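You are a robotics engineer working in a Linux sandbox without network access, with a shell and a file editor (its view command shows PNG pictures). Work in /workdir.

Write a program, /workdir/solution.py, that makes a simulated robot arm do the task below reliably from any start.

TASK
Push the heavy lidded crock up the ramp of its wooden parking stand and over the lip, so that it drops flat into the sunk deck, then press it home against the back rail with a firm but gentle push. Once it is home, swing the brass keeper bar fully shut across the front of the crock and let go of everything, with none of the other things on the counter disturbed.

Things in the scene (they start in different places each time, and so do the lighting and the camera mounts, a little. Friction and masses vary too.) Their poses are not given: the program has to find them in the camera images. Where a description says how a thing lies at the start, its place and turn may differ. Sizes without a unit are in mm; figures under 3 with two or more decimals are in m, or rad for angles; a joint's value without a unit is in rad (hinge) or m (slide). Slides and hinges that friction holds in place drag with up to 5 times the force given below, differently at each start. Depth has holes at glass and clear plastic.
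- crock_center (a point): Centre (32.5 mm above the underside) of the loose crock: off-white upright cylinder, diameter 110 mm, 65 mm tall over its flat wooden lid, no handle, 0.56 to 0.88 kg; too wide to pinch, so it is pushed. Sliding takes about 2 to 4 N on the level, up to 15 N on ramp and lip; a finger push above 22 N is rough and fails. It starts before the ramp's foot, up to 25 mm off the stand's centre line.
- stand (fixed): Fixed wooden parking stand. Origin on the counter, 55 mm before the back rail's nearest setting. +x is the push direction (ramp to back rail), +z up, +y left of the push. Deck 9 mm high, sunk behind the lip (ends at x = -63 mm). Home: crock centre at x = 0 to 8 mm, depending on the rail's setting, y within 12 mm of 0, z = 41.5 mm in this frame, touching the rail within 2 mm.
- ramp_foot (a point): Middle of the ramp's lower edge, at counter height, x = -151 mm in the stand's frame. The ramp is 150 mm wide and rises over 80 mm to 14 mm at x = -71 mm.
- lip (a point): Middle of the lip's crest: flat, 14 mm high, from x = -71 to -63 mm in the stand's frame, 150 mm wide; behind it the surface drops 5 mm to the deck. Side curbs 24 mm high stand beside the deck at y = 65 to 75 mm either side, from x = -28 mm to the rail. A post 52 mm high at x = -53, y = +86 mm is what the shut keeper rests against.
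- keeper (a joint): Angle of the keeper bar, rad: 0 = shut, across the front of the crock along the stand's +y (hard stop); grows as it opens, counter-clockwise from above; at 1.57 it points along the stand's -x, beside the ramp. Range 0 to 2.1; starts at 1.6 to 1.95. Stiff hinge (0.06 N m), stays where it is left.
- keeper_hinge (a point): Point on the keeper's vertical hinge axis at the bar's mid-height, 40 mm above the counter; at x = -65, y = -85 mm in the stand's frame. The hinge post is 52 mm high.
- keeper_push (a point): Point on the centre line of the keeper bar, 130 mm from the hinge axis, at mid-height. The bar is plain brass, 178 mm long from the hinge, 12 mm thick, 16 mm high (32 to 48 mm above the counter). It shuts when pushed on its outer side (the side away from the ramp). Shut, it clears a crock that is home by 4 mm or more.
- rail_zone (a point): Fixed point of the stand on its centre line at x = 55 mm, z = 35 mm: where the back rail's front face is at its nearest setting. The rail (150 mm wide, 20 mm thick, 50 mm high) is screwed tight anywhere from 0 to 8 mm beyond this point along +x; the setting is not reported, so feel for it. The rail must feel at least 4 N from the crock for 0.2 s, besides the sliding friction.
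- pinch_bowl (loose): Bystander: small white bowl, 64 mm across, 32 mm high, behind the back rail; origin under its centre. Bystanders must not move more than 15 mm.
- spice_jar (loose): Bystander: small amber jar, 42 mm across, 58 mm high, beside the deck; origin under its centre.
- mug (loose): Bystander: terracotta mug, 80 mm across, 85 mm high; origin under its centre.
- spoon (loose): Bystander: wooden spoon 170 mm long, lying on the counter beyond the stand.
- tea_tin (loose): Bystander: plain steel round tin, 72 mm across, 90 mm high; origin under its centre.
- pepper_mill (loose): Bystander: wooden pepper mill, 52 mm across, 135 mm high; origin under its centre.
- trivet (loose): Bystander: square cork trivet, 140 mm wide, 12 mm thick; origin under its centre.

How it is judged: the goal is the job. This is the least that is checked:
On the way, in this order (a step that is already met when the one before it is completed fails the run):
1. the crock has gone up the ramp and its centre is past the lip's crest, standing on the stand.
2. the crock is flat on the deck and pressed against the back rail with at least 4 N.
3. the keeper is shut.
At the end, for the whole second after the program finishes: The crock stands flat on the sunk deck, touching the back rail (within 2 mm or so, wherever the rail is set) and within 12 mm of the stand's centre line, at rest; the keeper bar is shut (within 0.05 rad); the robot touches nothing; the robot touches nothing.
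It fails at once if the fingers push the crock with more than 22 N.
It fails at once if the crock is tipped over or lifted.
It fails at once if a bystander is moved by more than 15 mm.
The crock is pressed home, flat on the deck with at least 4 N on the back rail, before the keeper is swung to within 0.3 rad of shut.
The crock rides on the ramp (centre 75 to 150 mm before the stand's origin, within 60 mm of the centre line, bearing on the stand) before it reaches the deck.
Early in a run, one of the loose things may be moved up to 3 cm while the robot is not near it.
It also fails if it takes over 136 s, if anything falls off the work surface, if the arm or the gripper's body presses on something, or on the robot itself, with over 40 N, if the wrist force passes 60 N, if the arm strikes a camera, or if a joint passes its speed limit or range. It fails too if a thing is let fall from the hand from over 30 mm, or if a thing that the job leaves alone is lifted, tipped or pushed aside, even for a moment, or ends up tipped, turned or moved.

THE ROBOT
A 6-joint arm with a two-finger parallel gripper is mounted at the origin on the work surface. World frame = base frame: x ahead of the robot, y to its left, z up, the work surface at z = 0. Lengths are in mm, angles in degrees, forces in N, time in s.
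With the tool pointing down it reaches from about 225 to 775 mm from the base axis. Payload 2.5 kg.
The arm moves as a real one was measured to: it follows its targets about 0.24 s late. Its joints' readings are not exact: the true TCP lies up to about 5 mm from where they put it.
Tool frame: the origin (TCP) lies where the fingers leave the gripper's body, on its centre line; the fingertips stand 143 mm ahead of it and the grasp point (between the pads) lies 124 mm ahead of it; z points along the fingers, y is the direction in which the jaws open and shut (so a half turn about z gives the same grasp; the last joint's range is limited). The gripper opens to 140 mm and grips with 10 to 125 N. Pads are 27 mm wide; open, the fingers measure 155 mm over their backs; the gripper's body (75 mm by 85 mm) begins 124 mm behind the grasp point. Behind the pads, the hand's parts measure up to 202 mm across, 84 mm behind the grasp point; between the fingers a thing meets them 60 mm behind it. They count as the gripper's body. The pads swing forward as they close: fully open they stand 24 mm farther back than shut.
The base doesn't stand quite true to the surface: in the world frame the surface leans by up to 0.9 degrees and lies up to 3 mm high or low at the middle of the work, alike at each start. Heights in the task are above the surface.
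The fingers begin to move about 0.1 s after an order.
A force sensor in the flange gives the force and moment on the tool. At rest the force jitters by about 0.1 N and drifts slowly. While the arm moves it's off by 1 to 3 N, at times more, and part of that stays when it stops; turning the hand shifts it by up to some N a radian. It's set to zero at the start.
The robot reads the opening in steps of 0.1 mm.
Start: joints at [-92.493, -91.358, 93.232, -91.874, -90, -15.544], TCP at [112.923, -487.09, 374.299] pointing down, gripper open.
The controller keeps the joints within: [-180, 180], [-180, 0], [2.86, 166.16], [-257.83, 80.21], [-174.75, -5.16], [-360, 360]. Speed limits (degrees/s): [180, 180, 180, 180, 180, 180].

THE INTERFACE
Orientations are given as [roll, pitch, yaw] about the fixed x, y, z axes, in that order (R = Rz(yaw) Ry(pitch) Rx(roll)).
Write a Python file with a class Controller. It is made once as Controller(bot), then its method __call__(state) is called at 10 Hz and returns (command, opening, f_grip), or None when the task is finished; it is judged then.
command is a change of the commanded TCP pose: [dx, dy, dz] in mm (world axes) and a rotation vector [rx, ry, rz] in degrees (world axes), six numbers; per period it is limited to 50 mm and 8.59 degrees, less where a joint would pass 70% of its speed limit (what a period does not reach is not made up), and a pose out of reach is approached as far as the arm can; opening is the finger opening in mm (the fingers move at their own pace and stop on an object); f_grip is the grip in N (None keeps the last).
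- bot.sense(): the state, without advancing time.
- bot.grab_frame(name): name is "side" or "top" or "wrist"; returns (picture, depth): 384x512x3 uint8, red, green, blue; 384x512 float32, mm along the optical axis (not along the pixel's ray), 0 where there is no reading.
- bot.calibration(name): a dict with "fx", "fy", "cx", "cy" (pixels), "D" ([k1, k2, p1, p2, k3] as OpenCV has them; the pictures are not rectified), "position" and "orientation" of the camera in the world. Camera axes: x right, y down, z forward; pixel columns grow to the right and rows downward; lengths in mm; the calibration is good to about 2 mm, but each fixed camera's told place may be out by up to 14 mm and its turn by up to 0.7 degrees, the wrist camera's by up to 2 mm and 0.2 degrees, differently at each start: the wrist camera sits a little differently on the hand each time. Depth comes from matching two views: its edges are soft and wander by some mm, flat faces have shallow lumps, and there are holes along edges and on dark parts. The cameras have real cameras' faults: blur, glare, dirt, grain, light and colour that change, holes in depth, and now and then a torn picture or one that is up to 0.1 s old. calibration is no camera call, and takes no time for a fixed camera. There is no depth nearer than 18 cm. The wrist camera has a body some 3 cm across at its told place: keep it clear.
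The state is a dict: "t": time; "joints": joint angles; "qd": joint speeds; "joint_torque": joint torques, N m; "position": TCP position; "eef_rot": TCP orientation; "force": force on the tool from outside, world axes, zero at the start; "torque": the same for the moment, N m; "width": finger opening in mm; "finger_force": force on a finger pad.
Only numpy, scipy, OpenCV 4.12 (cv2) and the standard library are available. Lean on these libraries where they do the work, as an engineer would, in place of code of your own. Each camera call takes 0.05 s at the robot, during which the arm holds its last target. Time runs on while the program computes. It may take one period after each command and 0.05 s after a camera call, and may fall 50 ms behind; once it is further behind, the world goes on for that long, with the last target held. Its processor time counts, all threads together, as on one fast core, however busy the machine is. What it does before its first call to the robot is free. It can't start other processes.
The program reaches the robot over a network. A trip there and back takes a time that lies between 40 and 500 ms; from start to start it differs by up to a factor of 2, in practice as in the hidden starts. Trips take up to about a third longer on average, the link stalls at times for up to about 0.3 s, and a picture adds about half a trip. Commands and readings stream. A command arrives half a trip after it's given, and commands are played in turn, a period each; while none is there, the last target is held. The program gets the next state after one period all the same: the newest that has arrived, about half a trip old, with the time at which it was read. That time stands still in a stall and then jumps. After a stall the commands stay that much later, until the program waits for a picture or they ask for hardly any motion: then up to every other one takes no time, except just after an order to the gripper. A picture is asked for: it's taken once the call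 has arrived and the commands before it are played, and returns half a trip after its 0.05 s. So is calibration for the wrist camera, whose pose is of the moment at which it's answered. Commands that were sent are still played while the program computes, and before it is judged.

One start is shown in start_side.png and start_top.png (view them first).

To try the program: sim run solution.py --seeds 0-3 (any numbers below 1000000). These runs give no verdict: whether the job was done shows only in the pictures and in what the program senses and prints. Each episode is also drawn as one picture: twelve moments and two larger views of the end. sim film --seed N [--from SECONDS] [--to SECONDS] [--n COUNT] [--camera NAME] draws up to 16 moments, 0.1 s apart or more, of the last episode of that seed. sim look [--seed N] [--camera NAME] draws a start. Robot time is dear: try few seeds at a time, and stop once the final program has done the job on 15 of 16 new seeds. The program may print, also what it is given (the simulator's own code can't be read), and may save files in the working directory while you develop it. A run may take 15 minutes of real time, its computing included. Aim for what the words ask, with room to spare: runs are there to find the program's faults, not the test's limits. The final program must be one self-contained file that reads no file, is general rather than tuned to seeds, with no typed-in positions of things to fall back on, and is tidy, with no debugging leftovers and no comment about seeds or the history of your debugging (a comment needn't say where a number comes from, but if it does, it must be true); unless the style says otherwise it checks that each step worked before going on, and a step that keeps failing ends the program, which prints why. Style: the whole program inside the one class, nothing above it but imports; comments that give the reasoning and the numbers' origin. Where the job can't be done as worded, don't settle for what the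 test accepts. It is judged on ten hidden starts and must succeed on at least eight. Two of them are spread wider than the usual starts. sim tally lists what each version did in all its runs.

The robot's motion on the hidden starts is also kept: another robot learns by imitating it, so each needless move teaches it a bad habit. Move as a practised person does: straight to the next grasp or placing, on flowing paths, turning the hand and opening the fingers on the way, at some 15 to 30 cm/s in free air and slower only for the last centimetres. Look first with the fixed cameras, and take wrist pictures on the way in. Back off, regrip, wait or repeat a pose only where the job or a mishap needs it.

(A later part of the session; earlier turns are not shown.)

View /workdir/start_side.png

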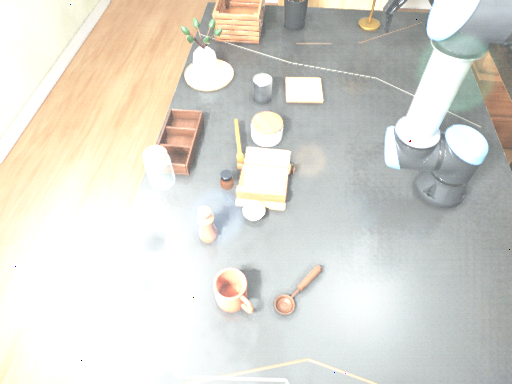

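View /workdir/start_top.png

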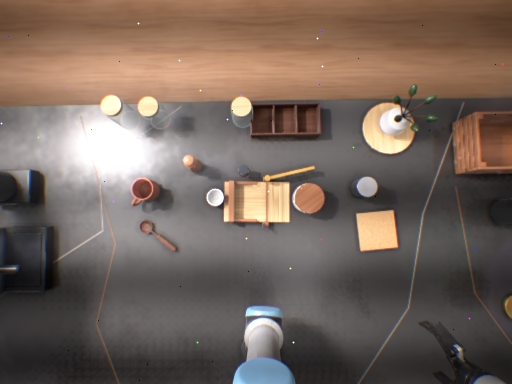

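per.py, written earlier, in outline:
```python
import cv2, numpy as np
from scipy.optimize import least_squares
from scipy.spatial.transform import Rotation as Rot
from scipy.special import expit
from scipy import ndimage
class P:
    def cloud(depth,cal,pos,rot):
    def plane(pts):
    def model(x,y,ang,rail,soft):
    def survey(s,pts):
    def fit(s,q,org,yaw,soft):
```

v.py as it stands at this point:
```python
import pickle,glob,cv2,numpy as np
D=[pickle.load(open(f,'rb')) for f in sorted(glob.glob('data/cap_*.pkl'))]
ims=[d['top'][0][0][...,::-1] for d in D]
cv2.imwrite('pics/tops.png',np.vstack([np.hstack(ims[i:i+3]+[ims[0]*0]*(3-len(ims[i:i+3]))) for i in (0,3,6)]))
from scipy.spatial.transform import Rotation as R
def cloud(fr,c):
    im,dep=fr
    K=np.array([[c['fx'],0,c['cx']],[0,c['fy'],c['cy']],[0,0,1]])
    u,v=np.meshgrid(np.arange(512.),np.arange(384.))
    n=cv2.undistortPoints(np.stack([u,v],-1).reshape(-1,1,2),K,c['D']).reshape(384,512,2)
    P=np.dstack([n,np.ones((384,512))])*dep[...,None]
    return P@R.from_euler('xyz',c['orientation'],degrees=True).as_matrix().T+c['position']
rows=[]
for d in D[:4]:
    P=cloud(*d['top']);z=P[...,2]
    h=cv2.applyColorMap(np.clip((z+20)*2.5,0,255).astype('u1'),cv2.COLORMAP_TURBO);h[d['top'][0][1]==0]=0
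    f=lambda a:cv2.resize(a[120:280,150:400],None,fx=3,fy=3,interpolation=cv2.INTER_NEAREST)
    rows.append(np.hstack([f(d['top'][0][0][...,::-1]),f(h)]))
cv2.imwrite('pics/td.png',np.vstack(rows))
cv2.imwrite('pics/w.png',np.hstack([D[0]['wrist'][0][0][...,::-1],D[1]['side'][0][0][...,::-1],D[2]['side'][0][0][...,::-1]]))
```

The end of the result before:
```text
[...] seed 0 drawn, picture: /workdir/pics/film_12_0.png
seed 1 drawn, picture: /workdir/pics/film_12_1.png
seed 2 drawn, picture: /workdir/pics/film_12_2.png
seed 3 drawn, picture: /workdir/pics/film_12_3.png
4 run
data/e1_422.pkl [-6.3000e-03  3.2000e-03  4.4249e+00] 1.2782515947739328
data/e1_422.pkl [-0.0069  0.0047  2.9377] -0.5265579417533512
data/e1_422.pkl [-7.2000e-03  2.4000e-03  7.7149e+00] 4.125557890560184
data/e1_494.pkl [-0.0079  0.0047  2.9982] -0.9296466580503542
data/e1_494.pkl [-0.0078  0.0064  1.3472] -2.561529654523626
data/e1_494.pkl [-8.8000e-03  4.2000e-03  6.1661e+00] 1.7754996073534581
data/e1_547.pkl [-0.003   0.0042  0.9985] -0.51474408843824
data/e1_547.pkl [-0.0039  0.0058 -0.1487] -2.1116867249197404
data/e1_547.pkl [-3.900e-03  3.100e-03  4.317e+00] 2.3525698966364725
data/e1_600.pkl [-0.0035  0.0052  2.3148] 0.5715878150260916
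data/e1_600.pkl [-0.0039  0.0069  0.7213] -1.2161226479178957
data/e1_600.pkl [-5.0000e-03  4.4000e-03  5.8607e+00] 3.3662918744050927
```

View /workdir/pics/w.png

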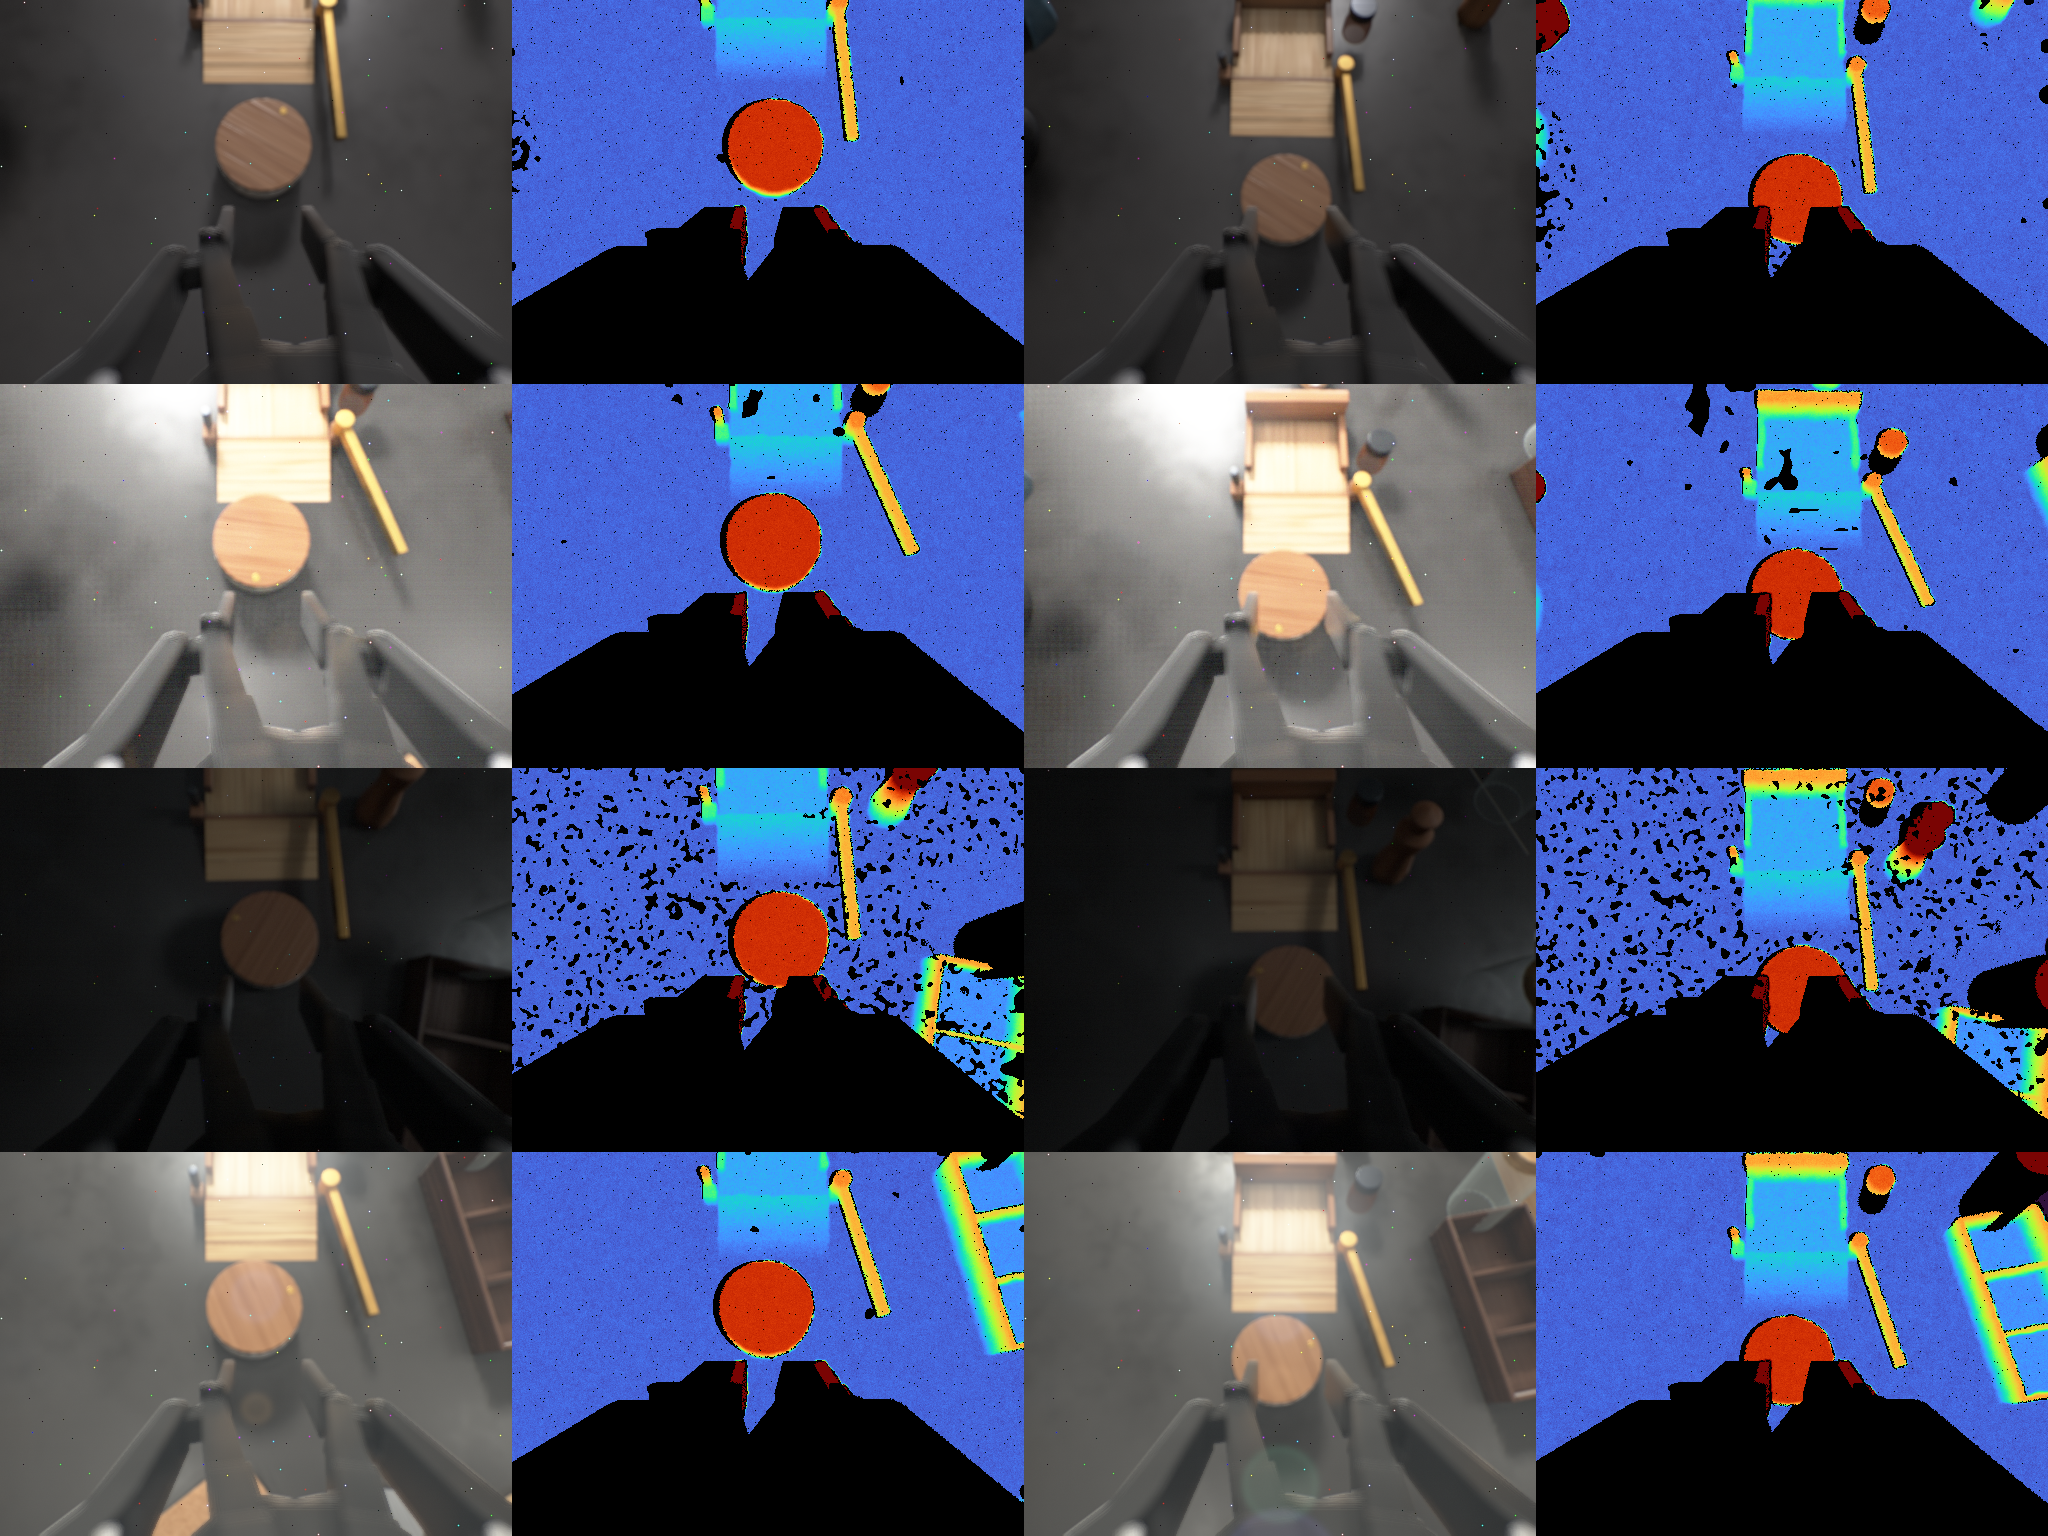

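```bash
cd /workdir; cat > v3.py <<'E'
from per import *
import pickle,glob
np.set_printoptions(suppress=True,linewidth=150)
p=P()
for f in sorted(glob.glob('data/e1_*')):
    D=pickle.load(open(f,'rb'))
    (im,dep),cal=D['top']
    pts=p.cloud(dep,cal,cal['position'],Rot.from_euler('xyz',cal['orientation'],degrees=True))
    c,crock,e,b,q=p.survey(pts); x0,rms,loc=p.fit(q,b[2],b[1],2.0); print('top',x0.round(3),crock,c)
    k=(pts[:,2]>90)&(pts[:,0]>700)&(pts[:,0]<1000)&(abs(pts[:,1]-50)<150); print(' jar',np.percentile(pts[k],[2,50,98],axis=0).round().tolist())
    k=(pts[:,2]>30)&(pts[:,0]>740)&(pts[:,0]<1000)&(abs(pts[:,1]+100)<80); print(' tray',np.percentile(pts[k],[2,50,98],axis=0).round().tolist())
    for (im,dep),cal,*_ in D['w']:
        pts=P.cloud(dep,cal,cal['position'],Rot.from_euler('xyz',cal['orientation'],degrees=True)); c=P.plane(pts)
        q=np.c_[pts[:,:2],pts[:,2]-pts[:,:2]@c[:2]-c[2]]
        lid=q[(abs(q[:,2]-65)<5)&(np.hypot(*(q[:,:2]-crock).T)<90)]
        cc=lid[:,:2].mean(0)
        k=np.hypot(*(q[:,:2]-cc).T)<68
        o=least_squares(lambda a:a[3]*expit((a[2]-np.hypot(*(q[k,:2]-a[:2]).T))/1.)-q[k,2],[*cc,55,65],loss='soft_l1',f_scale=3).x
        x,_,_=p.fit(q[~k],x0[:2],x0[2],3);x,rms,_=p.fit(q[~k],x[:2],x[2],1.)
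        print('  w',x.round(3),round(rms,1),o.round(1),round(c@[*o[:2],1],1),round(c@[*x[:2],1],1))
E
python3 v3.py
```

```text
top [422.253 182.068   1.619   1.631   6.149   0.171] [438. -74.] [-0.00819282  0.00184535  9.65749562]
 jar [[849.0, 21.0, 108.0], [878.0, 52.0, 131.0], [914.0, 81.0, 137.0]]
 tray [[799.0, -175.0, 31.0], [862.0, -104.0, 38.0], [924.0, -25.0, 50.0]]
  w [423.798 186.163   1.619   1.634   4.      0.107] 11.0 [438.8 -65.7  56.5  64.9] 1.5 2.4
  w [425.709 185.092   1.612   1.631   4.      0.038] 11.6 [438.9 -67.1  56.2  64.9] -0.4 0.9
  w [425.534 186.848   1.606   1.641   7.788   0.198] 9.6 [438.1 -71.1  64.8  64.9] 4.4 5.1
top [494.515 134.009   1.326   1.918   4.449   0.527] [418. -74.] [-0.00867398  0.01203006 10.76422514]
 jar [[856.0, 26.0, 105.0], [885.0, 57.0, 133.0], [919.0, 89.0, 139.0]]
 tray [[804.0, -173.0, 30.0], [893.0, -96.0, 39.0], [932.0, -24.0, 51.0]]
  w [486.111 128.184   1.337   1.919   2.907  -0.014] 11.5 [415.5 -79.1  56.5  65.1] -0.6 -0.2
  w [487.978 125.914   1.323   1.928   4.     -0.067] 11.7 [415.9 -80.2  56.5  65.2] -2.4 -1.7
  w [488.123 128.071   1.322   1.927   4.051   0.079] 11.7 [418.4 -77.8  59.6  65.5] 2.2 2.4
top [547.587 266.362   1.783   1.636   0.739   0.447] [606.  26.] [-0.0086624   0.01983106  2.22969632]
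 jar [[837.0, 44.0, 106.0], [865.0, 76.0, 126.0], [896.0, 105.0, 131.0]]
 tray [[788.0, -170.0, 30.0], [804.0, -82.0, 34.0], [912.0, -21.0, 41.0]]
  w [558.692 241.464   1.809   1.6     4.      0.173] 9.3 [620.2   7.   57.8  64.9] -0.8 0.3
  w [560.226 241.083   1.797   1.6     4.      0.101] 10.4 [617.8   9.   59.7  65. ] -2.5 -1.0
  w [559.614 242.96    1.789   1.61    4.386   0.233] 9.4 [616.5   6.9  58.9  65.6] 1.9 2.9
top [600.249 106.954   1.361   1.845   1.241   0.19 ] [ 542. -122.] [-0.00003229  0.01205214  3.59781285]
 jar [[861.0, 31.0, 117.0], [889.0, 60.0, 133.0], [925.0, 92.0, 138.0]]
 tray [[811.0, -176.0, 31.0], [886.0, -90.0, 37.0], [939.0, -24.0, 47.0]]
  w [588.301  97.644   1.376   1.816   2.803  -0.026] 11.4 [ 532.7 -123.9   55.8   64.8] -0.2 0.8
  w [589.563  96.002   1.361   1.823   4.     -0.128] 12.1 [ 531.8 -123.8   56.5   64.8] -2.2 -0.9
  w [590.517  97.888   1.361   1.82    1.192   0.081] 11.0 [ 537.4 -123.9   59.4   65. ] 2.6 3.3
```

```bash
cd /workdir; cat > v4.py <<'E'
from per import *
import pickle,glob
p=P();rows=[]
for f in sorted(glob.glob('data/e1_*'))[::2]:
    D=pickle.load(open(f,'rb'))
    (im,dep),cal=D['top']
    pts=p.cloud(dep,cal,cal['position'],Rot.from_euler('xyz',cal['orientation'],degrees=True))
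    c,crock,e,b,q=p.survey(pts); x0,rms,loc=p.fit(q,b[2],b[1],2.0);r=[]
    for (im,dep),cal,*_ in D['w'][::2]:
        pts=P.cloud(dep,cal,cal['position'],Rot.from_euler('xyz',cal['orientation'],degrees=True)); c=P.plane(pts)
        q=np.c_[pts[:,:2],pts[:,2]-pts[:,:2]@c[:2]-c[2]]
        k=np.hypot(*(q[:,:2]-crock).T)<80
        x,_,_=p.fit(q[~k],x0[:2],x0[2],3);x,rms,_=p.fit(q[~k],x[:2],x[2],1.)
        X,Y=loc(x,q[:,:2]);I=np.zeros((800,1000,3),'u1');col=cv2.applyColorMap(np.clip(q[:,2]*4+10,0,255).astype('u1'),cv2.COLORMAP_TURBO)[:,0]
        g=lambda a,b:(int((a+170)*3.7),int((108-b)*3.7))
        for i in np.argsort(q[:,2]):
            if -170<X[i]<100 and abs(Y[i])<108: cv2.circle(I,g(X[i],Y[i]),2,col[i].tolist(),-1)
        for a in ((-151,-75,-71,75),(-71,-75,-63,75),(-28,65,55,75),(-28,-75,55,-65),(55,-75,75,75),(-59,80,-47,92)): cv2.rectangle(I,g(*a[:2]),g(*a[2:]),(255,255,255))
        cv2.circle(I,g(-65,-85),33,(255,255,255)); r.append(I)
    rows.append(np.hstack(r))
cv2.imwrite('pics/w.png',np.vstack(rows))
E
python3 v4.py
```

View /workdir/pics/w.png

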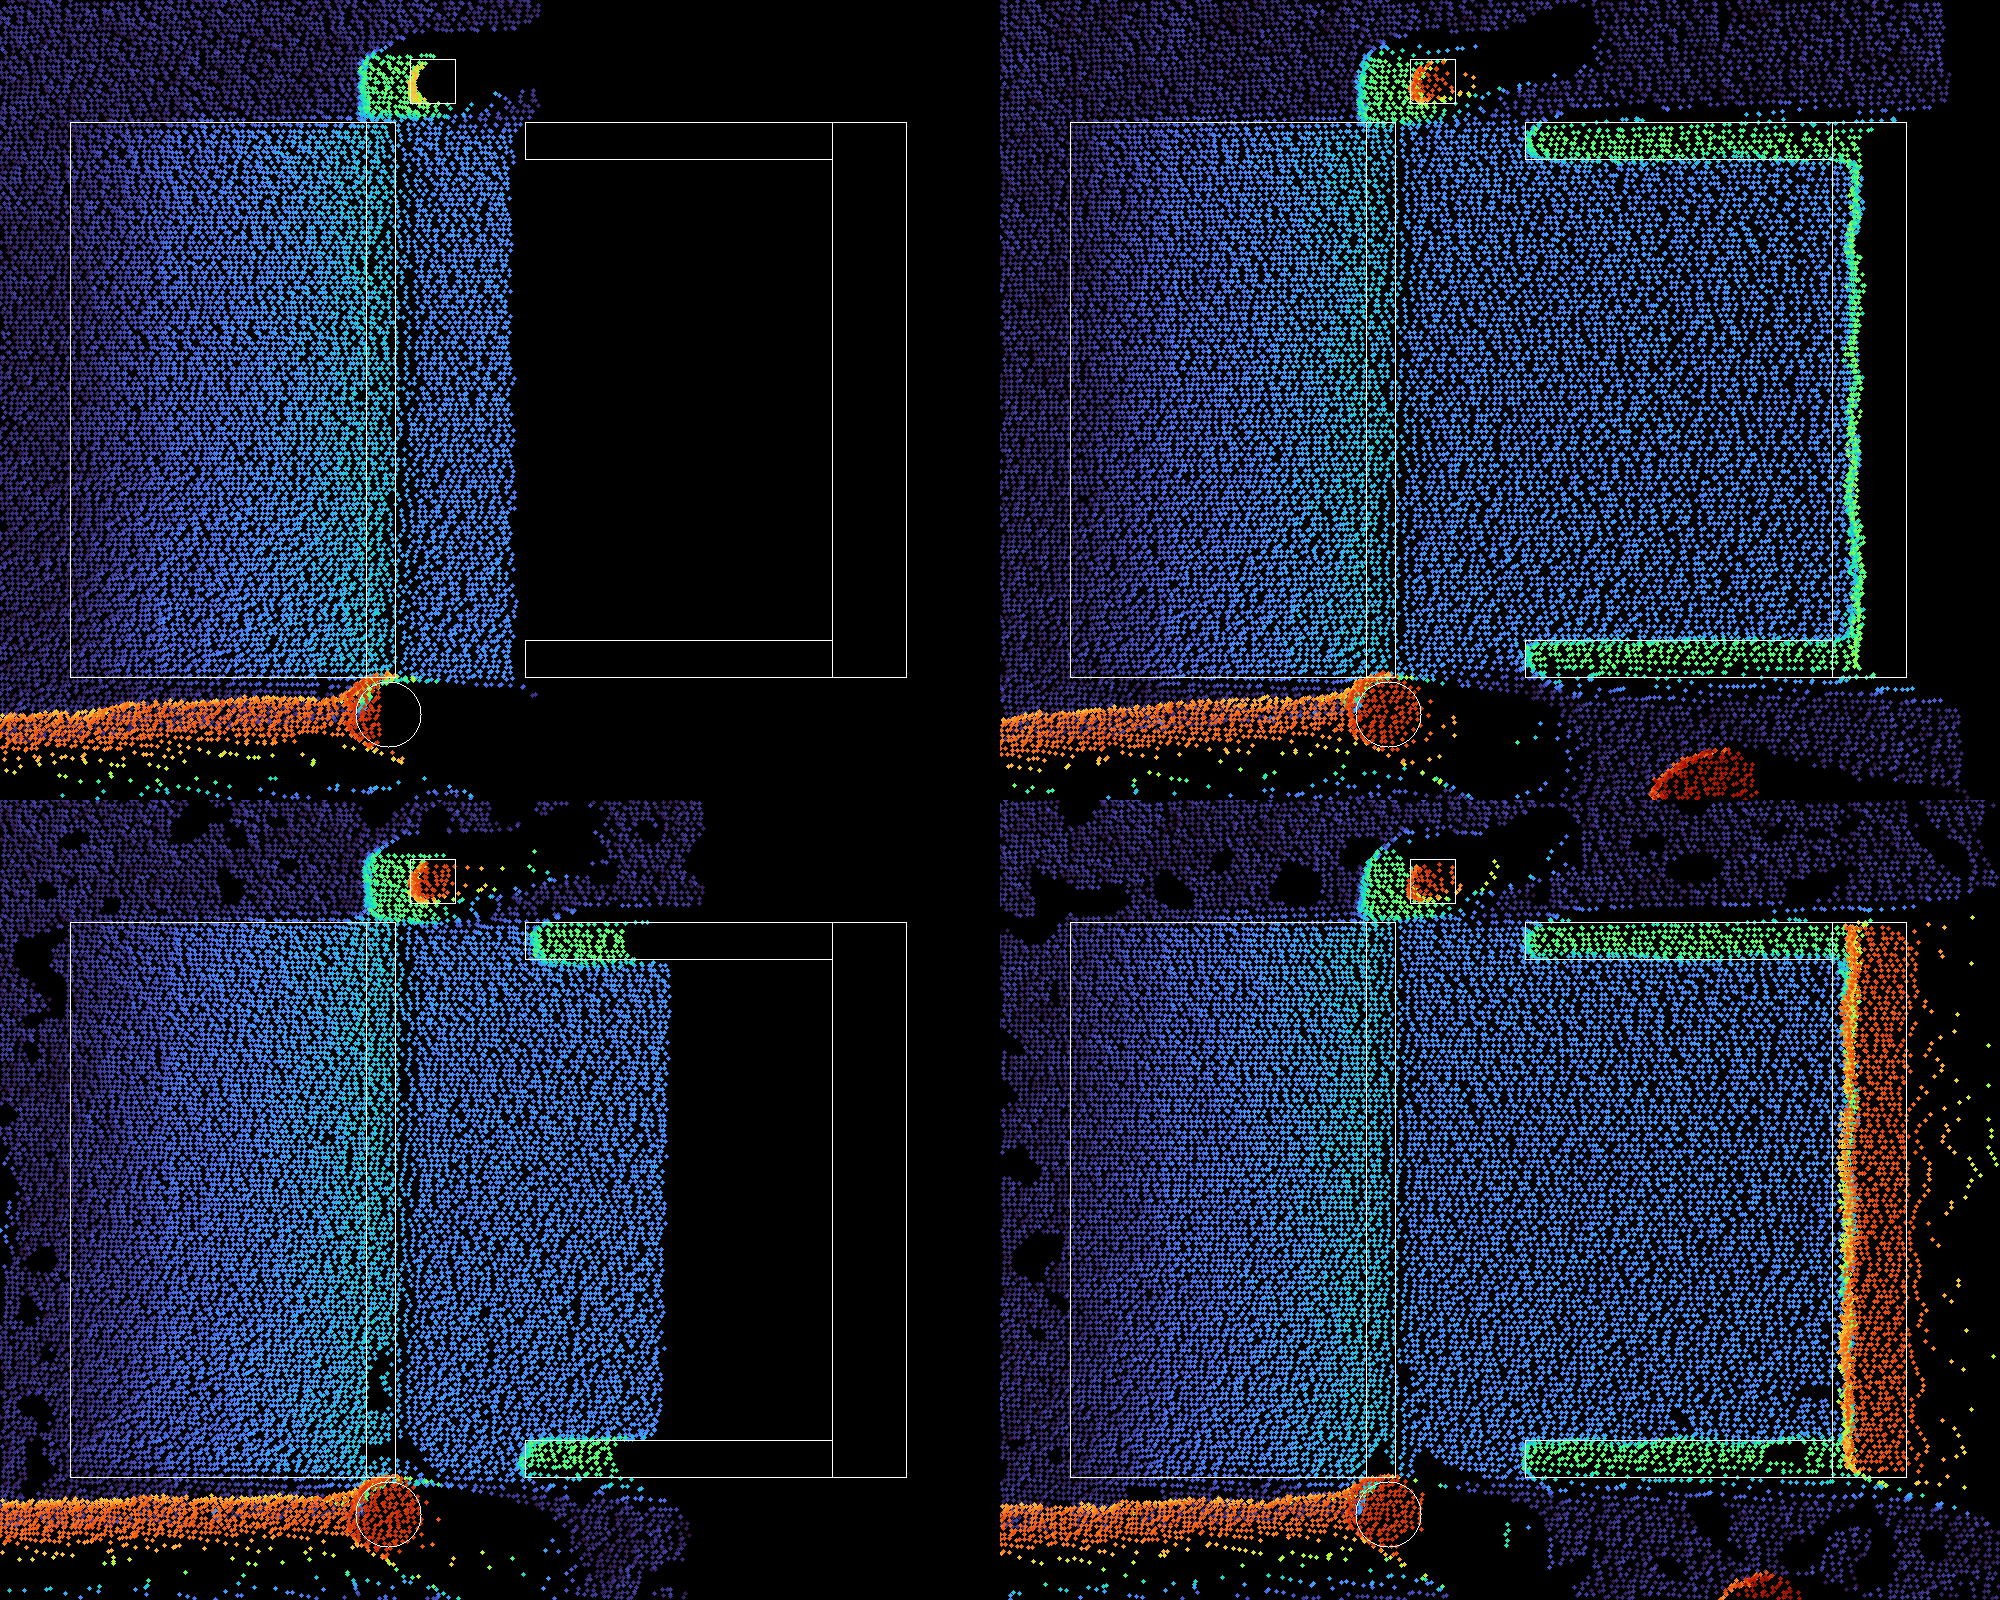

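```bash
cd /workdir; cat > solution.py <<'E'
import cv2
import numpy as np
from scipy import ndimage
from scipy.interpolate import PchipInterpolator
from scipy.optimize import least_squares
from scipy.spatial.transform import Rotation


class Controller:
    """Pushes the crock home with two fingertips, then swings the keeper shut.

    The job is a generator that yields one command per period. Units are mm, rad, N and s.
    A hand pose is [x, y, z, yaw, lean, opening]: the point between the fingertips, the
    heading of the hand's camera side, and how far the tips lead the wrist.
    """

    class Failure(Exception):
        """A step did not work; the message says why."""

    # From the task's description.
    PERIOD = 0.1
    FINGER_LENGTH = 143.0
    HALF_PAD = 13.5
    CROCK_RADIUS = 55.0
    HINGE = np.array([-65.0, -85.0])
    HALF_BAR = 6.0

    # The crock rears up by the ramp's 10 degrees. Leaning further than that keeps the
    # contact low, at the fingertips, instead of at the lid's rim.
    LEAN = np.radians(20)
    # Two tips this far apart cradle the round wall, so that the crock can be steered, while
    # their contact forces add up to only 1.1 times the push.
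    CRADLE = 50.0
    GRIP = 60.0

    FREE_SPEED = 280.0
    PUSH_SPEED = 60.0
    ACCELERATION = 600.0
    CELL = 4.0  # of height maps: about one pixel of the top camera
    TRIES = 3

    def __init__(self, bot):
        self.bot = bot
        self.steps = self.job()

    def __call__(self, state):
        self.state = state
        try:
            return next(self.steps, None)
        except self.Failure as failure:
            print(f"Stopped: {failure}")
            return None

    # ------------------------------------------------------------------ the job

    def job(self):
        self.start()
        self.retry(self.survey)
        yield from self.go_to_view()
        self.retry(self.inspect)
        yield from self.push_home()
        yield from self.shut_keeper()
        yield from self.withdraw()
        self.retry(self.check)

    def retry(self, look):
        for left in reversed(range(self.TRIES)):
            try:
                return look()
            except self.Failure:
                if not left:
                    raise

    def start(self):
        """Note the starting pose and where the wrist camera sits on the hand."""
        self.tcp, self.turn = self.state["position"], self.rotation(self.state["eef_rot"])
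        tip = self.tcp + self.turn.apply([0, 0, self.FINGER_LENGTH])
        self.pose = np.r_[tip, np.radians(self.state["eef_rot"][2]), 0, self.state["width"]]
        self.wrist = self.bot.calibration("wrist")
        self.wrist_offset = self.turn.inv().apply(self.wrist["position"] - self.tcp)
        self.wrist_turn = self.turn.inv() * self.rotation(self.wrist["orientation"])

    def go_to_view(self):
        view = [-320, self.crock[1], 230, 0, np.radians(25), self.CRADLE, self.FREE_SPEED]
        yield from self.follow([view])
        yield from self.settle()

    def push_pose(self, x, y, heading):
        """The hand pose that holds the crock's centre at (x, y)."""
        reach = np.sqrt(self.CROCK_RADIUS**2 - (self.CRADLE / 2) ** 2)
        back = reach + self.HALF_PAD * np.cos(self.LEAN)
        height = np.interp(x, [-125, -65, -25, -5], [20, 36, 34, 27])
        return [x - back * np.cos(heading), y - back * np.sin(heading), height,
                heading, self.LEAN, self.CRADLE]

    def push_home(self):
        x0, y0 = self.crock
        lane = PchipInterpolator([x0 - 50, x0, x0 + 60, max(-95, x0 + 100), 60],
                                 [y0 * 1.45, y0, y0 * 0.46, 0, 0])

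        def knot(x, speed, rise=0):
            pose = self.push_pose(x, float(lane(x)), np.arctan(float(lane(x, 1))))
            pose[2] += rise
            return [*pose, speed]

        end = self.rail - 7
        knots = [knot(x0 - 28, self.FREE_SPEED, 60), knot(x0 - 22, 120, 12), knot(x0 - 10, 40), knot(x0 + 2, 30)]
        for x in np.arange(x0 + 15, end - 8, 12):
            knots.append(knot(x, np.interp(x, [-45, -10], [self.PUSH_SPEED, 25])))
        knots.append(knot(end, 20))
        yield from self.follow(knots[:3])
        for _ in range(8):
            yield self.command(self.pose)
        ahead = self.heading(self.yaw)
        zero = self.state["force"]
        yield from self.follow(knots[3:])
        for _ in range(6):
            yield self.command(self.pose)
        x = end
        while x < self.rail + 8 and (zero - self.state["force"]) @ ahead < 10:
            x += 0.15
            yield self.command(self.to_world(self.push_pose(x, 0, 0)))
        for _ in range(15):
            yield self.command(self.pose)
        self.home = x

    def keeper_pose(self, angle, gap, height):
        radius = 120
        along = np.array([-np.sin(angle), np.cos(angle)])
        outward = np.array([-np.cos(angle), -np.sin(angle)])
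        finger = abs(outward[0]) * 10 + abs(outward[1]) * 11
        xy = self.HINGE + radius * along + (self.HALF_BAR + finger + gap) * outward
        return [*xy, height, 0, self.LEAN, 0]

    def shut_keeper(self):
        x = self.push_pose(self.home, 0, 0)[0]
        start = self.keeper
        knots = [[x - 22, 0, 36, 0, self.LEAN, self.CRADLE, 120],
                 [x - 70, -45, 80, 0, self.LEAN, 25, 200],
                 [*self.keeper_pose(start, 0, 80), 200],
                 [*self.keeper_pose(start, 20, 52), 120],
                 [*self.keeper_pose(start, 12, 28), 70]]
        for angle in np.linspace(start, 0.07, 12):
            knots.append([*self.keeper_pose(angle, 0, 28), np.interp(angle, [0.07, 0.4, start - 0.3, start], [30, 130, 130, 50])])
        yield from self.follow(knots)
        for _ in range(6):
            yield self.command(self.pose)
        zero = self.state["force"]
        angle = 0.07
        while angle > -0.08 and (zero - self.state["force"]) @ self.heading(self.yaw) < 5:
            angle -= 0.003
            yield self.command(self.to_world(self.keeper_pose(angle, 0, 28)))
        for _ in range(10):
            yield self.command(self.pose)

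    def withdraw(self):
        x, y = self.keeper_pose(0, 0, 0)[:2]
        yield from self.follow([[x - 20, y, 42, 0, self.LEAN, 0, 150],
                                [x - 60, y - 10, 160, 0, self.LEAN, 0, self.FREE_SPEED]])
        yield from self.settle()

    # ------------------------------------------------------------------ motion

    @staticmethod
    def rotation(angles):
        return Rotation.from_euler("xyz", angles, degrees=True)

    @staticmethod
    def heading(yaw):
        return np.array([np.cos(yaw), np.sin(yaw), 0])

    @staticmethod
    def turned(xy, angle):
        c, s = np.cos(angle), np.sin(angle)
        return np.asarray(xy) @ np.array([[c, s], [-s, c]])

    def to_world(self, pose):
        """A hand pose given in the stand's frame, with z above the counter."""
        xy = self.origin + self.turned(pose[:2], self.yaw)
        return np.r_[xy, pose[2] + self.counter @ [*xy, 1], pose[3] + self.yaw, pose[4:]]

    def command(self, pose):
        turn = Rotation.from_euler("xyz", [np.pi, -pose[4], pose[3]])
        tcp = pose[:3] - turn.apply([0, 0, self.FINGER_LENGTH])
        step = np.r_[tcp - self.tcp, (turn * self.turn.inv()).as_rotvec(degrees=True)]
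        self.pose, self.tcp, self.turn = pose, tcp, turn
        return step, float(pose[5]), self.GRIP

    def follow(self, knots):
        """Move in one smooth stroke through knots of [stand-frame pose, top speed]."""
        knots = np.array([self.to_world(knot) for knot in knots])
        knots = np.vstack([np.r_[self.pose, knots[0, 6]], knots])

        def lengths(poses):
            # A radian counts as 210 mm, which at free speed keeps turns under the 86 deg/s limit.
            step = np.diff(poses, axis=0)
            return np.maximum(np.linalg.norm(step[:, :3], axis=1),
                              210 * np.linalg.norm(step[:, 3:5], axis=1)) + 1e-6

        chord = np.r_[0, np.cumsum(lengths(knots))]
        path = PchipInterpolator(chord, knots)(np.linspace(0, chord[-1], 400))
        ds, speed = lengths(path), path[:, 6].copy()
        speed[[0, -1]] = 0
        gain = 2 * self.ACCELERATION * np.r_[0, np.cumsum(ds)]
        rising = np.minimum.accumulate(speed**2 - gain) + gain
        falling = np.minimum.accumulate((speed**2 + gain)[::-1])[::-1] - gain
        speed = np.sqrt(np.maximum(np.minimum(rising, falling), 0))
        time = np.r_[0, np.cumsum(2 * ds / (speed[1:] + speed[:-1]))]
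        ticks = np.linspace(0, time[-1], int(np.ceil(time[-1] / self.PERIOD)) + 1)[1:]
        for pose in PchipInterpolator(time, path[:, :6])(ticks):
            yield self.command(pose)

    def settle(self):
        """Let the lagging arm catch up; the trip to the camera covers the last millimetres."""
        for _ in range(30):
            if np.linalg.norm(self.state["position"] - self.tcp) < 3:
                return
            yield self.command(self.pose)
        raise self.Failure("the arm did not reach its viewing pose")

    # ------------------------------------------------------------------ vision

    def scan(self, name):
        """One depth picture as points [x, y, height above the counter], and the counter's plane."""
        depth = self.bot.grab_frame(name)[1]
        if name == "wrist":
            camera, state = self.wrist, self.bot.sense()
            hand = self.rotation(state["eef_rot"])
            place, turn = state["position"] + hand.apply(self.wrist_offset), hand * self.wrist_turn
        else:
            camera = self.bot.calibration(name)
            place, turn = camera["position"], self.rotation(camera["orientation"])
        v, u = np.nonzero(depth > 0)
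        if len(u) < 5000:
            raise self.Failure(f"the {name} camera gives no depth")
        matrix = np.array([[camera["fx"], 0, camera["cx"]], [0, camera["fy"], camera["cy"]], [0, 0, 1]])
        rays = cv2.undistortPoints(np.c_[u, v].astype(np.float32)[:, None], matrix, camera["D"])[:, 0]
        points = turn.apply(np.c_[rays, np.ones(len(u))] * depth[v, u, None]) + place
        # Keep what lies ahead of the base, within reach, and is not far off the counter's level.
        points = points[(points[:, 0] > 150) & (np.hypot(*points[:, :2].T) < 900)
                        & (points[:, 2] > -40) & (points[:, 2] < 160)]
        low = points[points[:, 2] < 40][::7]
        if len(low) < 500:
            raise self.Failure(f"the {name} camera does not see the counter")
        basis = np.c_[low[:, :2], np.ones(len(low))]
        plane = np.array([0, 0, np.median(low[:, 2])])
        for band in (15, 10, 6, 4, 3, 3):
            flat = np.abs(low[:, 2] - basis @ plane) < band
            plane = np.linalg.lstsq(basis[flat], low[flat, 2], rcond=None)[0]
        points[:, 2] -= points[:, :2] @ plane[:2] + plane[2]
        return points, plane

    def height_map(self, points):
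        """Highest point per cell (NaN where nothing was seen), and the place of cell (0, 0)."""
        corner = points[:, :2].min(axis=0) - 80
        cells = np.rint((points[:, :2] - corner) / self.CELL).astype(int)
        heights = np.full(cells.max(axis=0) + 21, np.nan)
        np.fmax.at(heights, tuple(cells.T), points[:, 2])
        return heights.astype(np.float32), corner

    def find_crock(self, points):
        """The lid's centre and height. It is the only 110 mm disc 65 to 80 mm up."""
        heights, corner = self.height_map(points)
        evidence = np.where((heights > 56) & (heights < 86), 1.0, -1.0) * np.isfinite(heights)
        offsets = np.arange(-17, 18) * self.CELL
        radius = np.hypot(*np.meshgrid(offsets, offsets))
        disc = (radius < 53) * 1.0 - ((radius > 59) & (radius < 69))
        score = cv2.filter2D(evidence, -1, disc, borderType=cv2.BORDER_CONSTANT) / np.abs(disc).sum()
        if score.max() < 0.35:
            raise self.Failure("the crock was not found")
        centre = corner + self.CELL * np.array(np.unravel_index(score.argmax(), score.shape))
        lid = points[(np.hypot(*(points[:, :2] - centre).T) < 66) & (points[:, 2] > 58) & (points[:, 2] < 90)]
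        # The robust loss ignores the part of the outline that the fingers hide.
        outline = cv2.convexHull(lid[:, :2].astype(np.float32))[:, 0]
        fit = least_squares(lambda c: np.hypot(*(outline - c).T) - self.CROCK_RADIUS, centre,
                            loss="cauchy", f_scale=2.0)
        return fit.x, np.median(lid[:, 2])

    def stand_distance(self, xy, z, rail, keeper):
        """Distance of stand-frame points from the surface of the stand and the counter."""
        x, y = xy.T

        def solid(*slabs):
            beyond = np.array([np.maximum(low - value, value - high) for value, low, high in slabs])
            return np.linalg.norm(np.maximum(beyond, 0), axis=0) + np.minimum(beyond.max(axis=0), 0)

        width = (y, -75, 75)
        across, along = self.turned(xy - self.HINGE, -keeper).T
        # The posts' radii and the block under the stop post were read off wrist depth pictures.
        return np.min([
            z,
            solid((x, -151, -63), width, (z - np.interp(x, [-151, -71], [0, 14]), -50, 0)),  # ramp, lip
            solid((x, -71, 85), width, (z, -50, 9)),  # deck
            solid((x, -28, 60), (np.abs(y), 65, 75), (z, -50, 24)),  # curbs
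            solid((x - rail, 55, 75), width, (z, -50, 50)),  # rail
            solid((np.hypot(across, along), -50, 10), (z, -50, 52)),  # hinge post
            solid((np.hypot(x + 53, y - 86), -50, 6), (z, -50, 52)),  # stop post
            solid((x, -72, -48), (y, 76, 94), (z, -50, 28)),  # its block
            solid((along, 0, 178), (across, -self.HALF_BAR, self.HALF_BAR), (z, 32, 48)),  # bar
        ], axis=0)

    def match_stand(self, points, guesses):
        """The best match to the stand's relief within 60 mm of any (origin, yaw) guess."""
        heights, corner = self.height_map(points)
        nearest = ndimage.distance_transform_edt(np.isnan(heights), return_distances=False,
                                                 return_indices=True)
        heights = np.clip(heights[tuple(nearest)], 0, 60)
        x, y = np.meshgrid(np.arange(-140, 81, self.CELL), np.arange(-72, 101, self.CELL))
        relief = np.select(
            [np.hypot(x + 53, y - 86) < 9, np.abs(y) > 75, x > 58, (x > -28) & (np.abs(y) > 65), x > -63],
            [52, 0, 50, 24, 9], np.interp(x, [-151, -71], [0, 14])).astype(np.float32)
        margin = 15  # cells
        first = np.array([x[0, 0], y[0, 0]]) - margin * self.CELL
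        size = (x.shape[1] + 2 * margin, x.shape[0] + 2 * margin)
        matches = []
        for origin, yaw in guesses:
            warp = np.c_[self.turned(np.eye(2), yaw).T, (origin + self.turned(first, yaw) - corner) / self.CELL]
            patch = cv2.warpAffine(heights, warp[::-1].copy(), size, flags=cv2.INTER_LINEAR | cv2.WARP_INVERSE_MAP)
            _, score, _, cell = cv2.minMaxLoc(cv2.matchTemplate(patch, relief, cv2.TM_CCOEFF_NORMED))
            matches.append((score, origin + self.turned((np.array(cell) - margin) * self.CELL, yaw), yaw))
        return max(matches, key=lambda match: match[0])

    def fit_stand(self, points, crock, origin, yaw):
        """Refine the stand's pose; returns origin, yaw, the rail's setting and the keeper's angle."""
        points = points[(points[:, 2] > 4) & (points[:, 2] < 56)
                        & (np.hypot(*(points[:, :2] - crock).T) > self.CROCK_RADIUS + 8)]
        xy = self.turned(points[:, :2] - origin, -yaw)
        angles = np.arange(-0.1, 2.2, 0.02)
        raised = xy[points[:, 2] > 33] - self.HINGE
        votes = []
        for angle in angles:
            across, along = self.turned(raised, -angle).T
            on_bar = along[(np.abs(across) < 8) & (along > 20) & (along < 170)]
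            votes.append(np.minimum(np.histogram(on_bar, 15, (20, 170))[0], 4).sum() + 1e-3 * len(on_bar))
        if max(votes) < 20:
            raise self.Failure("the keeper was not found")
        keeper = angles[np.argmax(votes)]
        near = np.flatnonzero(self.stand_distance(xy, points[:, 2], 4, keeper) < 12)
        points = points[near[::len(near) // 4000 + 1]]

        def misfit(p):
            return self.stand_distance(self.turned(points[:, :2] - p[:2], -p[2]), points[:, 2], p[3], p[4])

        fit = least_squares(misfit, [*origin, yaw, 4, keeper], x_scale=[1, 1, 0.01, 1, 0.01],
                            loss="cauchy", f_scale=1.5, xtol=1e-5, ftol=1e-4, max_nfev=25)
        self.quality = np.mean(np.abs(fit.fun) < 3), max(votes)
        return fit.x[:2], *fit.x[2:]

    def survey(self):
        """Find the crock and the stand with the top camera, to within its 30 mm or so."""
        points, self.counter = self.scan("top")
        crock, _ = self.find_crock(points)
        # The crock starts on the stand's axis, just before the ramp: only the yaw is open.
        yaws = np.radians(np.arange(-180, 180, 4))
        score, origin, yaw = self.match_stand(points, [(crock + 250 * self.heading(a)[:2], a) for a in yaws])
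        self.score = score
        if score < 0.6:
            raise self.Failure("the stand was not found")
        self.origin, self.yaw, self.rail, self.keeper = self.fit_stand(points, crock, origin, yaw)
        self.crock = self.turned(crock - self.origin, -self.yaw)

    def inspect(self):
        """Measure everything again with the wrist camera, which is true to a few millimetres."""
        points, self.counter = self.scan("wrist")
        crock, _ = self.find_crock(points)
        self.score, origin, yaw = self.match_stand(points, [(self.origin, self.yaw)])
        self.origin, self.yaw, self.rail, self.keeper = self.fit_stand(points, crock, origin, yaw)
        self.crock = self.turned(crock - self.origin, -self.yaw)

    def check(self):
        points, _ = self.scan("wrist")
        crock, lid = self.find_crock(points)
        origin, yaw, _, keeper = self.fit_stand(points, crock, self.origin, self.yaw)
        print(self.turned(crock - origin, -yaw), lid, keeper, origin - self.origin, yaw - self.yaw)
E
cat > hook.py <<'E'

import pickle as _pk, time as _tm
_Base=Controller
class Controller(_Base):
    def __init__(s,bot):
        s.L=[];s.F=[];s.name=None;outer=s
        class B:
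            sense=staticmethod(bot.sense);calibration=staticmethod(bot.calibration)
            def grab_frame(_,n):
                f=bot.grab_frame(n);outer.F.append((n,f,bot.sense(),bot.calibration(n) if n!='wrist' else outer.wrist));return f
        super().__init__(B())
        np.set_printoptions(precision=2,suppress=True)
    def rep(s,n): print(n,'t%.1f'%s.bot.sense()['t'],s.origin,'yaw %.3f rail %.1f keeper %.3f'%(s.yaw,s.rail,s.keeper),s.crock,np.array(getattr(s,'quality',0)),round(getattr(s,'score',0),2))
    def survey(s): super().survey(); s.rep('top'); s.name='%d'%s.origin[0]+'_%d'%s.origin[1]
    def inspect(s): super().inspect(); s.rep('wrist')
    def __call__(s,st):
        r=super().__call__(st)
        g=s.steps;ph=[]
        while g is not None and getattr(g,'gi_frame',None): ph.append(g.gi_code.co_name);g=g.gi_yieldfrom
        s.L.append((st,s.pose.copy(),'/'.join(ph[1:])))
        if r is None:
            print('log',s.name)
            _pk.dump(dict(L=s.L,F=s.F,o=s.origin,yaw=s.yaw,c=s.counter,rail=s.rail,crock=s.crock,keeper=s.keeper),open('/workdir/data/run_%s.pkl'%s.name,'wb'))
        return r
E
cat > off.py <<'E'
import pickle,glob,time,numpy as np
from solution import Controller as C
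np.set_printoptions(precision=2,suppress=True)
class B:
    def grab_frame(s,n): return s.f[n][0]
    def calibration(s,n): return s.f[n][1]
    def sense(s): return s.st
for f in sorted(glob.glob('data/cap_*')+glob.glob('data/e1_*')):
    D=pickle.load(open(f,'rb'));b=B();b.f={'top':D['top']};c=C(b);t=time.time();c.survey()
    rep=lambda n:print(n,c.origin,'%.3f %.1f %.3f'%(c.yaw,c.rail,c.keeper),c.crock,np.array(c.quality),round(c.score,2),round(time.time()-t,2))
    rep('top');o=c.origin,c.yaw
    for fr,cal,s0,s1,s2,p in D.get('w',[]):
        b.f['wrist']=fr,cal;b.st=c.state=s2;c.start();c.origin,c.yaw=o;t=time.time();c.inspect();rep('   w')
E
python3 off.py
```

```text
top [495.01 135.13] 1.322 1.6 1.949 [-226.87   20.24] [ 0.22 58.09] 0.91 0.15
top [420.97 177.96] 1.598 10.4 1.709 [-258.16   -8.3 ] [ 0.21 60.09] 0.93 0.13
top [600.89 107.35] 1.372 0.9 1.799 [-236.69   21.53] [ 0.2  60.09] 0.92 0.16
top [547.74 261.42] 1.776 5.1 1.643 [-248.71   -4.91] [ 0.21 57.09] 0.91 0.14
top [459.48 182.92] 1.386 12.7 1.725 [-227.52    3.2 ] [ 0.22 60.09] 0.92 0.13
top [576.05 153.15] 1.458 -2.2 1.927 [-265.71   -8.83] [ 0.2  60.09] 0.93 0.14
top [519.98 250.84] 1.429 6.4 1.802 [-243.53   21.84] [ 0.22 60.1 ] 0.91 0.13
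top [464.48 204.08] 1.522 9.9 1.638 [-208.59   12.92] [ 0.22 60.12] 0.92 0.14
top [420.97 177.96] 1.598 10.4 1.709 [-258.16   -8.3 ] [ 0.21 60.09] 0.93 0.12
   w [424.08 186.49] 1.619 4.0 1.637 [-254.11   -4.11] [ 0.97 48.62] 0.15 0.13
   w [425.92 185.51] 1.608 4.0 1.646 [-253.23   -4.19] [ 0.97 44.67] 0.17 0.11
   w [425.64 186.95] 1.605 5.7 1.647 [-256.19   -5.27] [ 0.96 61.1 ] 0.79 0.08
top [495.01 135.13] 1.322 1.6 1.949 [-226.87   20.24] [ 0.22 58.09] 0.91 0.14
   w [487.51 128.08] 1.335 4.0 1.927 [-218.73   22.07] [ 0.96 61.58] 0.18 0.09
   w [488.92 126.43] 1.326 4.0 1.930 [-219.52   21.83] [ 0.97 62.03] 0.2 0.09
   w [488.98 128.19] 1.326 3.9 1.927 [-220.87   19.8 ] [ 0.95 61.27] 0.94 0.08
top [547.74 261.42] 1.776 5.1 1.643 [-248.71   -4.91] [ 0.21 57.09] 0.91 0.13
   w [559.22 242.51] 1.804 4.0 1.608 [-246.35   -3.56] [ 0.75 61.32] 0.17 0.09
   w [560.85 242.21] 1.791 4.0 1.610 [-246.33   -4.98] [ 0.7 61.6] 0.15 0.09
   w [559.98 243.12] 1.785 4.3 1.618 [-246.24   -5.41] [ 0.87 61.14] 0.94 0.08
top [600.89 107.35] 1.372 0.9 1.799 [-236.69   21.53] [ 0.2  60.09] 0.92 0.16
   w [589.32  98.06] 1.373 4.0 1.826 [-228.63   12.19] [ 0.69 61.44] 0.13 0.08
   w [591.34  96.31] 1.357 4.0 1.832 [-229.81    9.86] [ 0.8  61.84] 0.13 0.09
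   w [591.08  97.74] 1.357 1.4 1.831 [-231.07   10.62] [ 0.74 61.24] 0.93 0.08
```

```bash
cd /workdir; python3 - <<'E'
s=open('solution.py').read()
a=s.index("    def match_stand"); b=s.index("    def fit_stand")
s=s[:a]+'''    def match_stand(self, points, guesses):
        """Origin and yaw of the best match to the stand's relief near any (origin, yaw) guess."""
        heights, corner = self.height_map(points)
        # The relief leaves out the keeper's side, since the bar's angle is not known yet.
        x, y = np.meshgrid(np.arange(-140, 81, self.CELL), np.arange(-72, 101, self.CELL))
        relief = np.select(
            [np.hypot(x + 53, y - 86) < 9, np.abs(y) > 75, x > 58, (x > -28) & (np.abs(y) > 65), x > -63],
            [52, 0, 50, 24, 9], np.interp(x, [-151, -71], [0, 14])).astype(np.float32)
        margin = 18  # cells: covers the crock's spread before the ramp and the top camera's error
        first = np.array([x[0, 0], y[0, 0]]) - margin * self.CELL
        size = (x.shape[1] + 2 * margin, x.shape[0] + 2 * margin)

        def total(image, power):
            return cv2.matchTemplate(image, relief**power, cv2.TM_CCORR)

        matches = []
        for origin, yaw in guesses:
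            warp = np.c_[self.turned(np.eye(2), yaw).T, (origin + self.turned(first, yaw) - corner) / self.CELL]
            patch = cv2.warpAffine(heights, warp[::-1].copy(), size, borderValue=np.nan,
                                   flags=cv2.INTER_NEAREST | cv2.WARP_INVERSE_MAP)
            # Normalised correlation over the cells that were seen: holes must not count.
            seen, patch = np.isfinite(patch).astype(np.float32), np.clip(np.nan_to_num(patch), 0, 60)
            count, sum_patch, sum_relief = total(seen, 0) + 1, total(patch, 0), total(seen, 1)
            spread = (total(patch**2, 0) - sum_patch**2 / count) * (total(seen, 2) - sum_relief**2 / count)
            scores = (total(patch, 1) - sum_patch * sum_relief / count) / np.sqrt(np.maximum(spread, 1))
            _, score, _, cell = cv2.minMaxLoc(scores * (count > 0.4 * relief.size))
            matches.append((score, origin + self.turned((np.array(cell) - margin) * self.CELL, yaw), yaw))
        score, origin, yaw = max(matches, key=lambda match: match[0])
        self.score = score
        if score < 0.55:
            raise self.Failure("the stand was not found")
        return origin, yaw

'''+s[b:]
a=s.index("        score, origin, yaw = self.match_stand(points, [(crock"); b=s.index("    def inspect")
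s=s[:a]+'''        self.origin, self.yaw = self.match_stand(points, [(crock + 245 * self.heading(a)[:2], a) for a in yaws])
        self.crock = self.turned(crock - self.origin, -self.yaw)

'''+s[b:]
s=s.replace("self.score, origin, yaw = self.match_stand(points, [(self.origin, self.yaw)])","origin, yaw = self.match_stand(points, [(self.origin, self.yaw + a) for a in (-0.04, 0, 0.04)])")
s=s.replace("from scipy import ndimage\n","").replace("[-320, self.crock[1], 230, 0, np.radians(25)","[min(-300, self.crock[0] - 65), self.crock[1], 235, 0, np.radians(26)")
open('solution.py','w').write(s)
E
sed -i 's/c=C(b);/c=C(b);c.rail=c.keeper=c.quality=0;/' off.py; sed -i 's/s.L=\[\];/s.rail=s.keeper=0;s.L=[];/' hook.py; python3 off.py
```

```text
top [493.32 133.72] 1.326 0.0 0.000 [-225.   20.] 0 0.9 0.31
top [419.15 180.68] 1.606 0.0 0.000 [-261.   -8.] 0 0.9 0.29
top [597.2  103.71] 1.326 0.0 0.000 [-233.    8.] 0 0.91 0.29
top [544.2  261.37] 1.745 0.0 0.000 [-249.  -16.] 0 0.9 0.29
top [458.82 188.65] 1.396 0.0 0.000 [-233.    4.] 0 0.9 0.29
top [574.2  148.55] 1.466 0.0 0.000 [-261.   -8.] 0 0.91 0.29
top [517.48 253.55] 1.466 0.0 0.000 [-245.   28.] 0 0.9 0.3
top [464.79 208.68] 1.536 0.0 0.000 [-213.   16.] 0 0.91 0.3
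top [419.15 180.68] 1.606 0.0 0.000 [-261.   -8.] 0 0.9 0.29
   w [424.2  186.47] 1.618 4.0 1.638 [-254.09   -4.32] [ 0.97 61.3 ] 0.78 0.09
   w [426.27 185.82] 1.606 4.0 1.645 [-253.52   -4.2 ] [ 0.97 61.54] 0.75 0.09
   w [425.71 187.02] 1.605 5.7 1.646 [-256.25   -5.1 ] [ 0.96 61.09] 0.76 0.07
top [493.32 133.72] 1.326 0.0 0.000 [-225.   20.] 0 0.9 0.27
   w [487.43 128.16] 1.336 4.0 1.925 [-218.76   22.19] [ 0.97 61.58] 0.79 0.09
   w [488.93 126.42] 1.326 4.0 1.931 [-219.52   21.77] [ 0.98 62.03] 0.79 0.09
   w [488.75 127.97] 1.326 4.2 1.929 [-220.59   19.63] [ 0.95 61.3 ] 0.94 0.08
top [544.2  261.37] 1.745 0.0 0.000 [-249.  -16.] 0 0.9 0.28
   w [559.41 242.65] 1.803 4.0 1.606 [-246.44   -3.41] [ 0.75 61.31] 0.76 0.08
   w [560.85 242.14] 1.790 4.0 1.613 [-246.26   -5.26] [ 0.69 61.58] 0.72 0.08
   w [559.86 242.77] 1.783 4.6 1.622 [-245.92   -5.92] [ 0.86 61.12] 0.95 0.08
top [597.2  103.71] 1.326 0.0 0.000 [-233.    8.] 0 0.91 0.29
   w [589.65  97.86] 1.370 4.0 1.828 [-228.53   11.84] [ 0.69 61.45] 0.76 0.09
   w [591.16  96.32] 1.358 4.0 1.830 [-229.76   10.13] [ 0.8  61.84] 0.77 0.1
   w [590.7   97.81] 1.358 1.4 1.831 [-231.04   10.39] [ 0.74 61.22] 0.93 0.09
```

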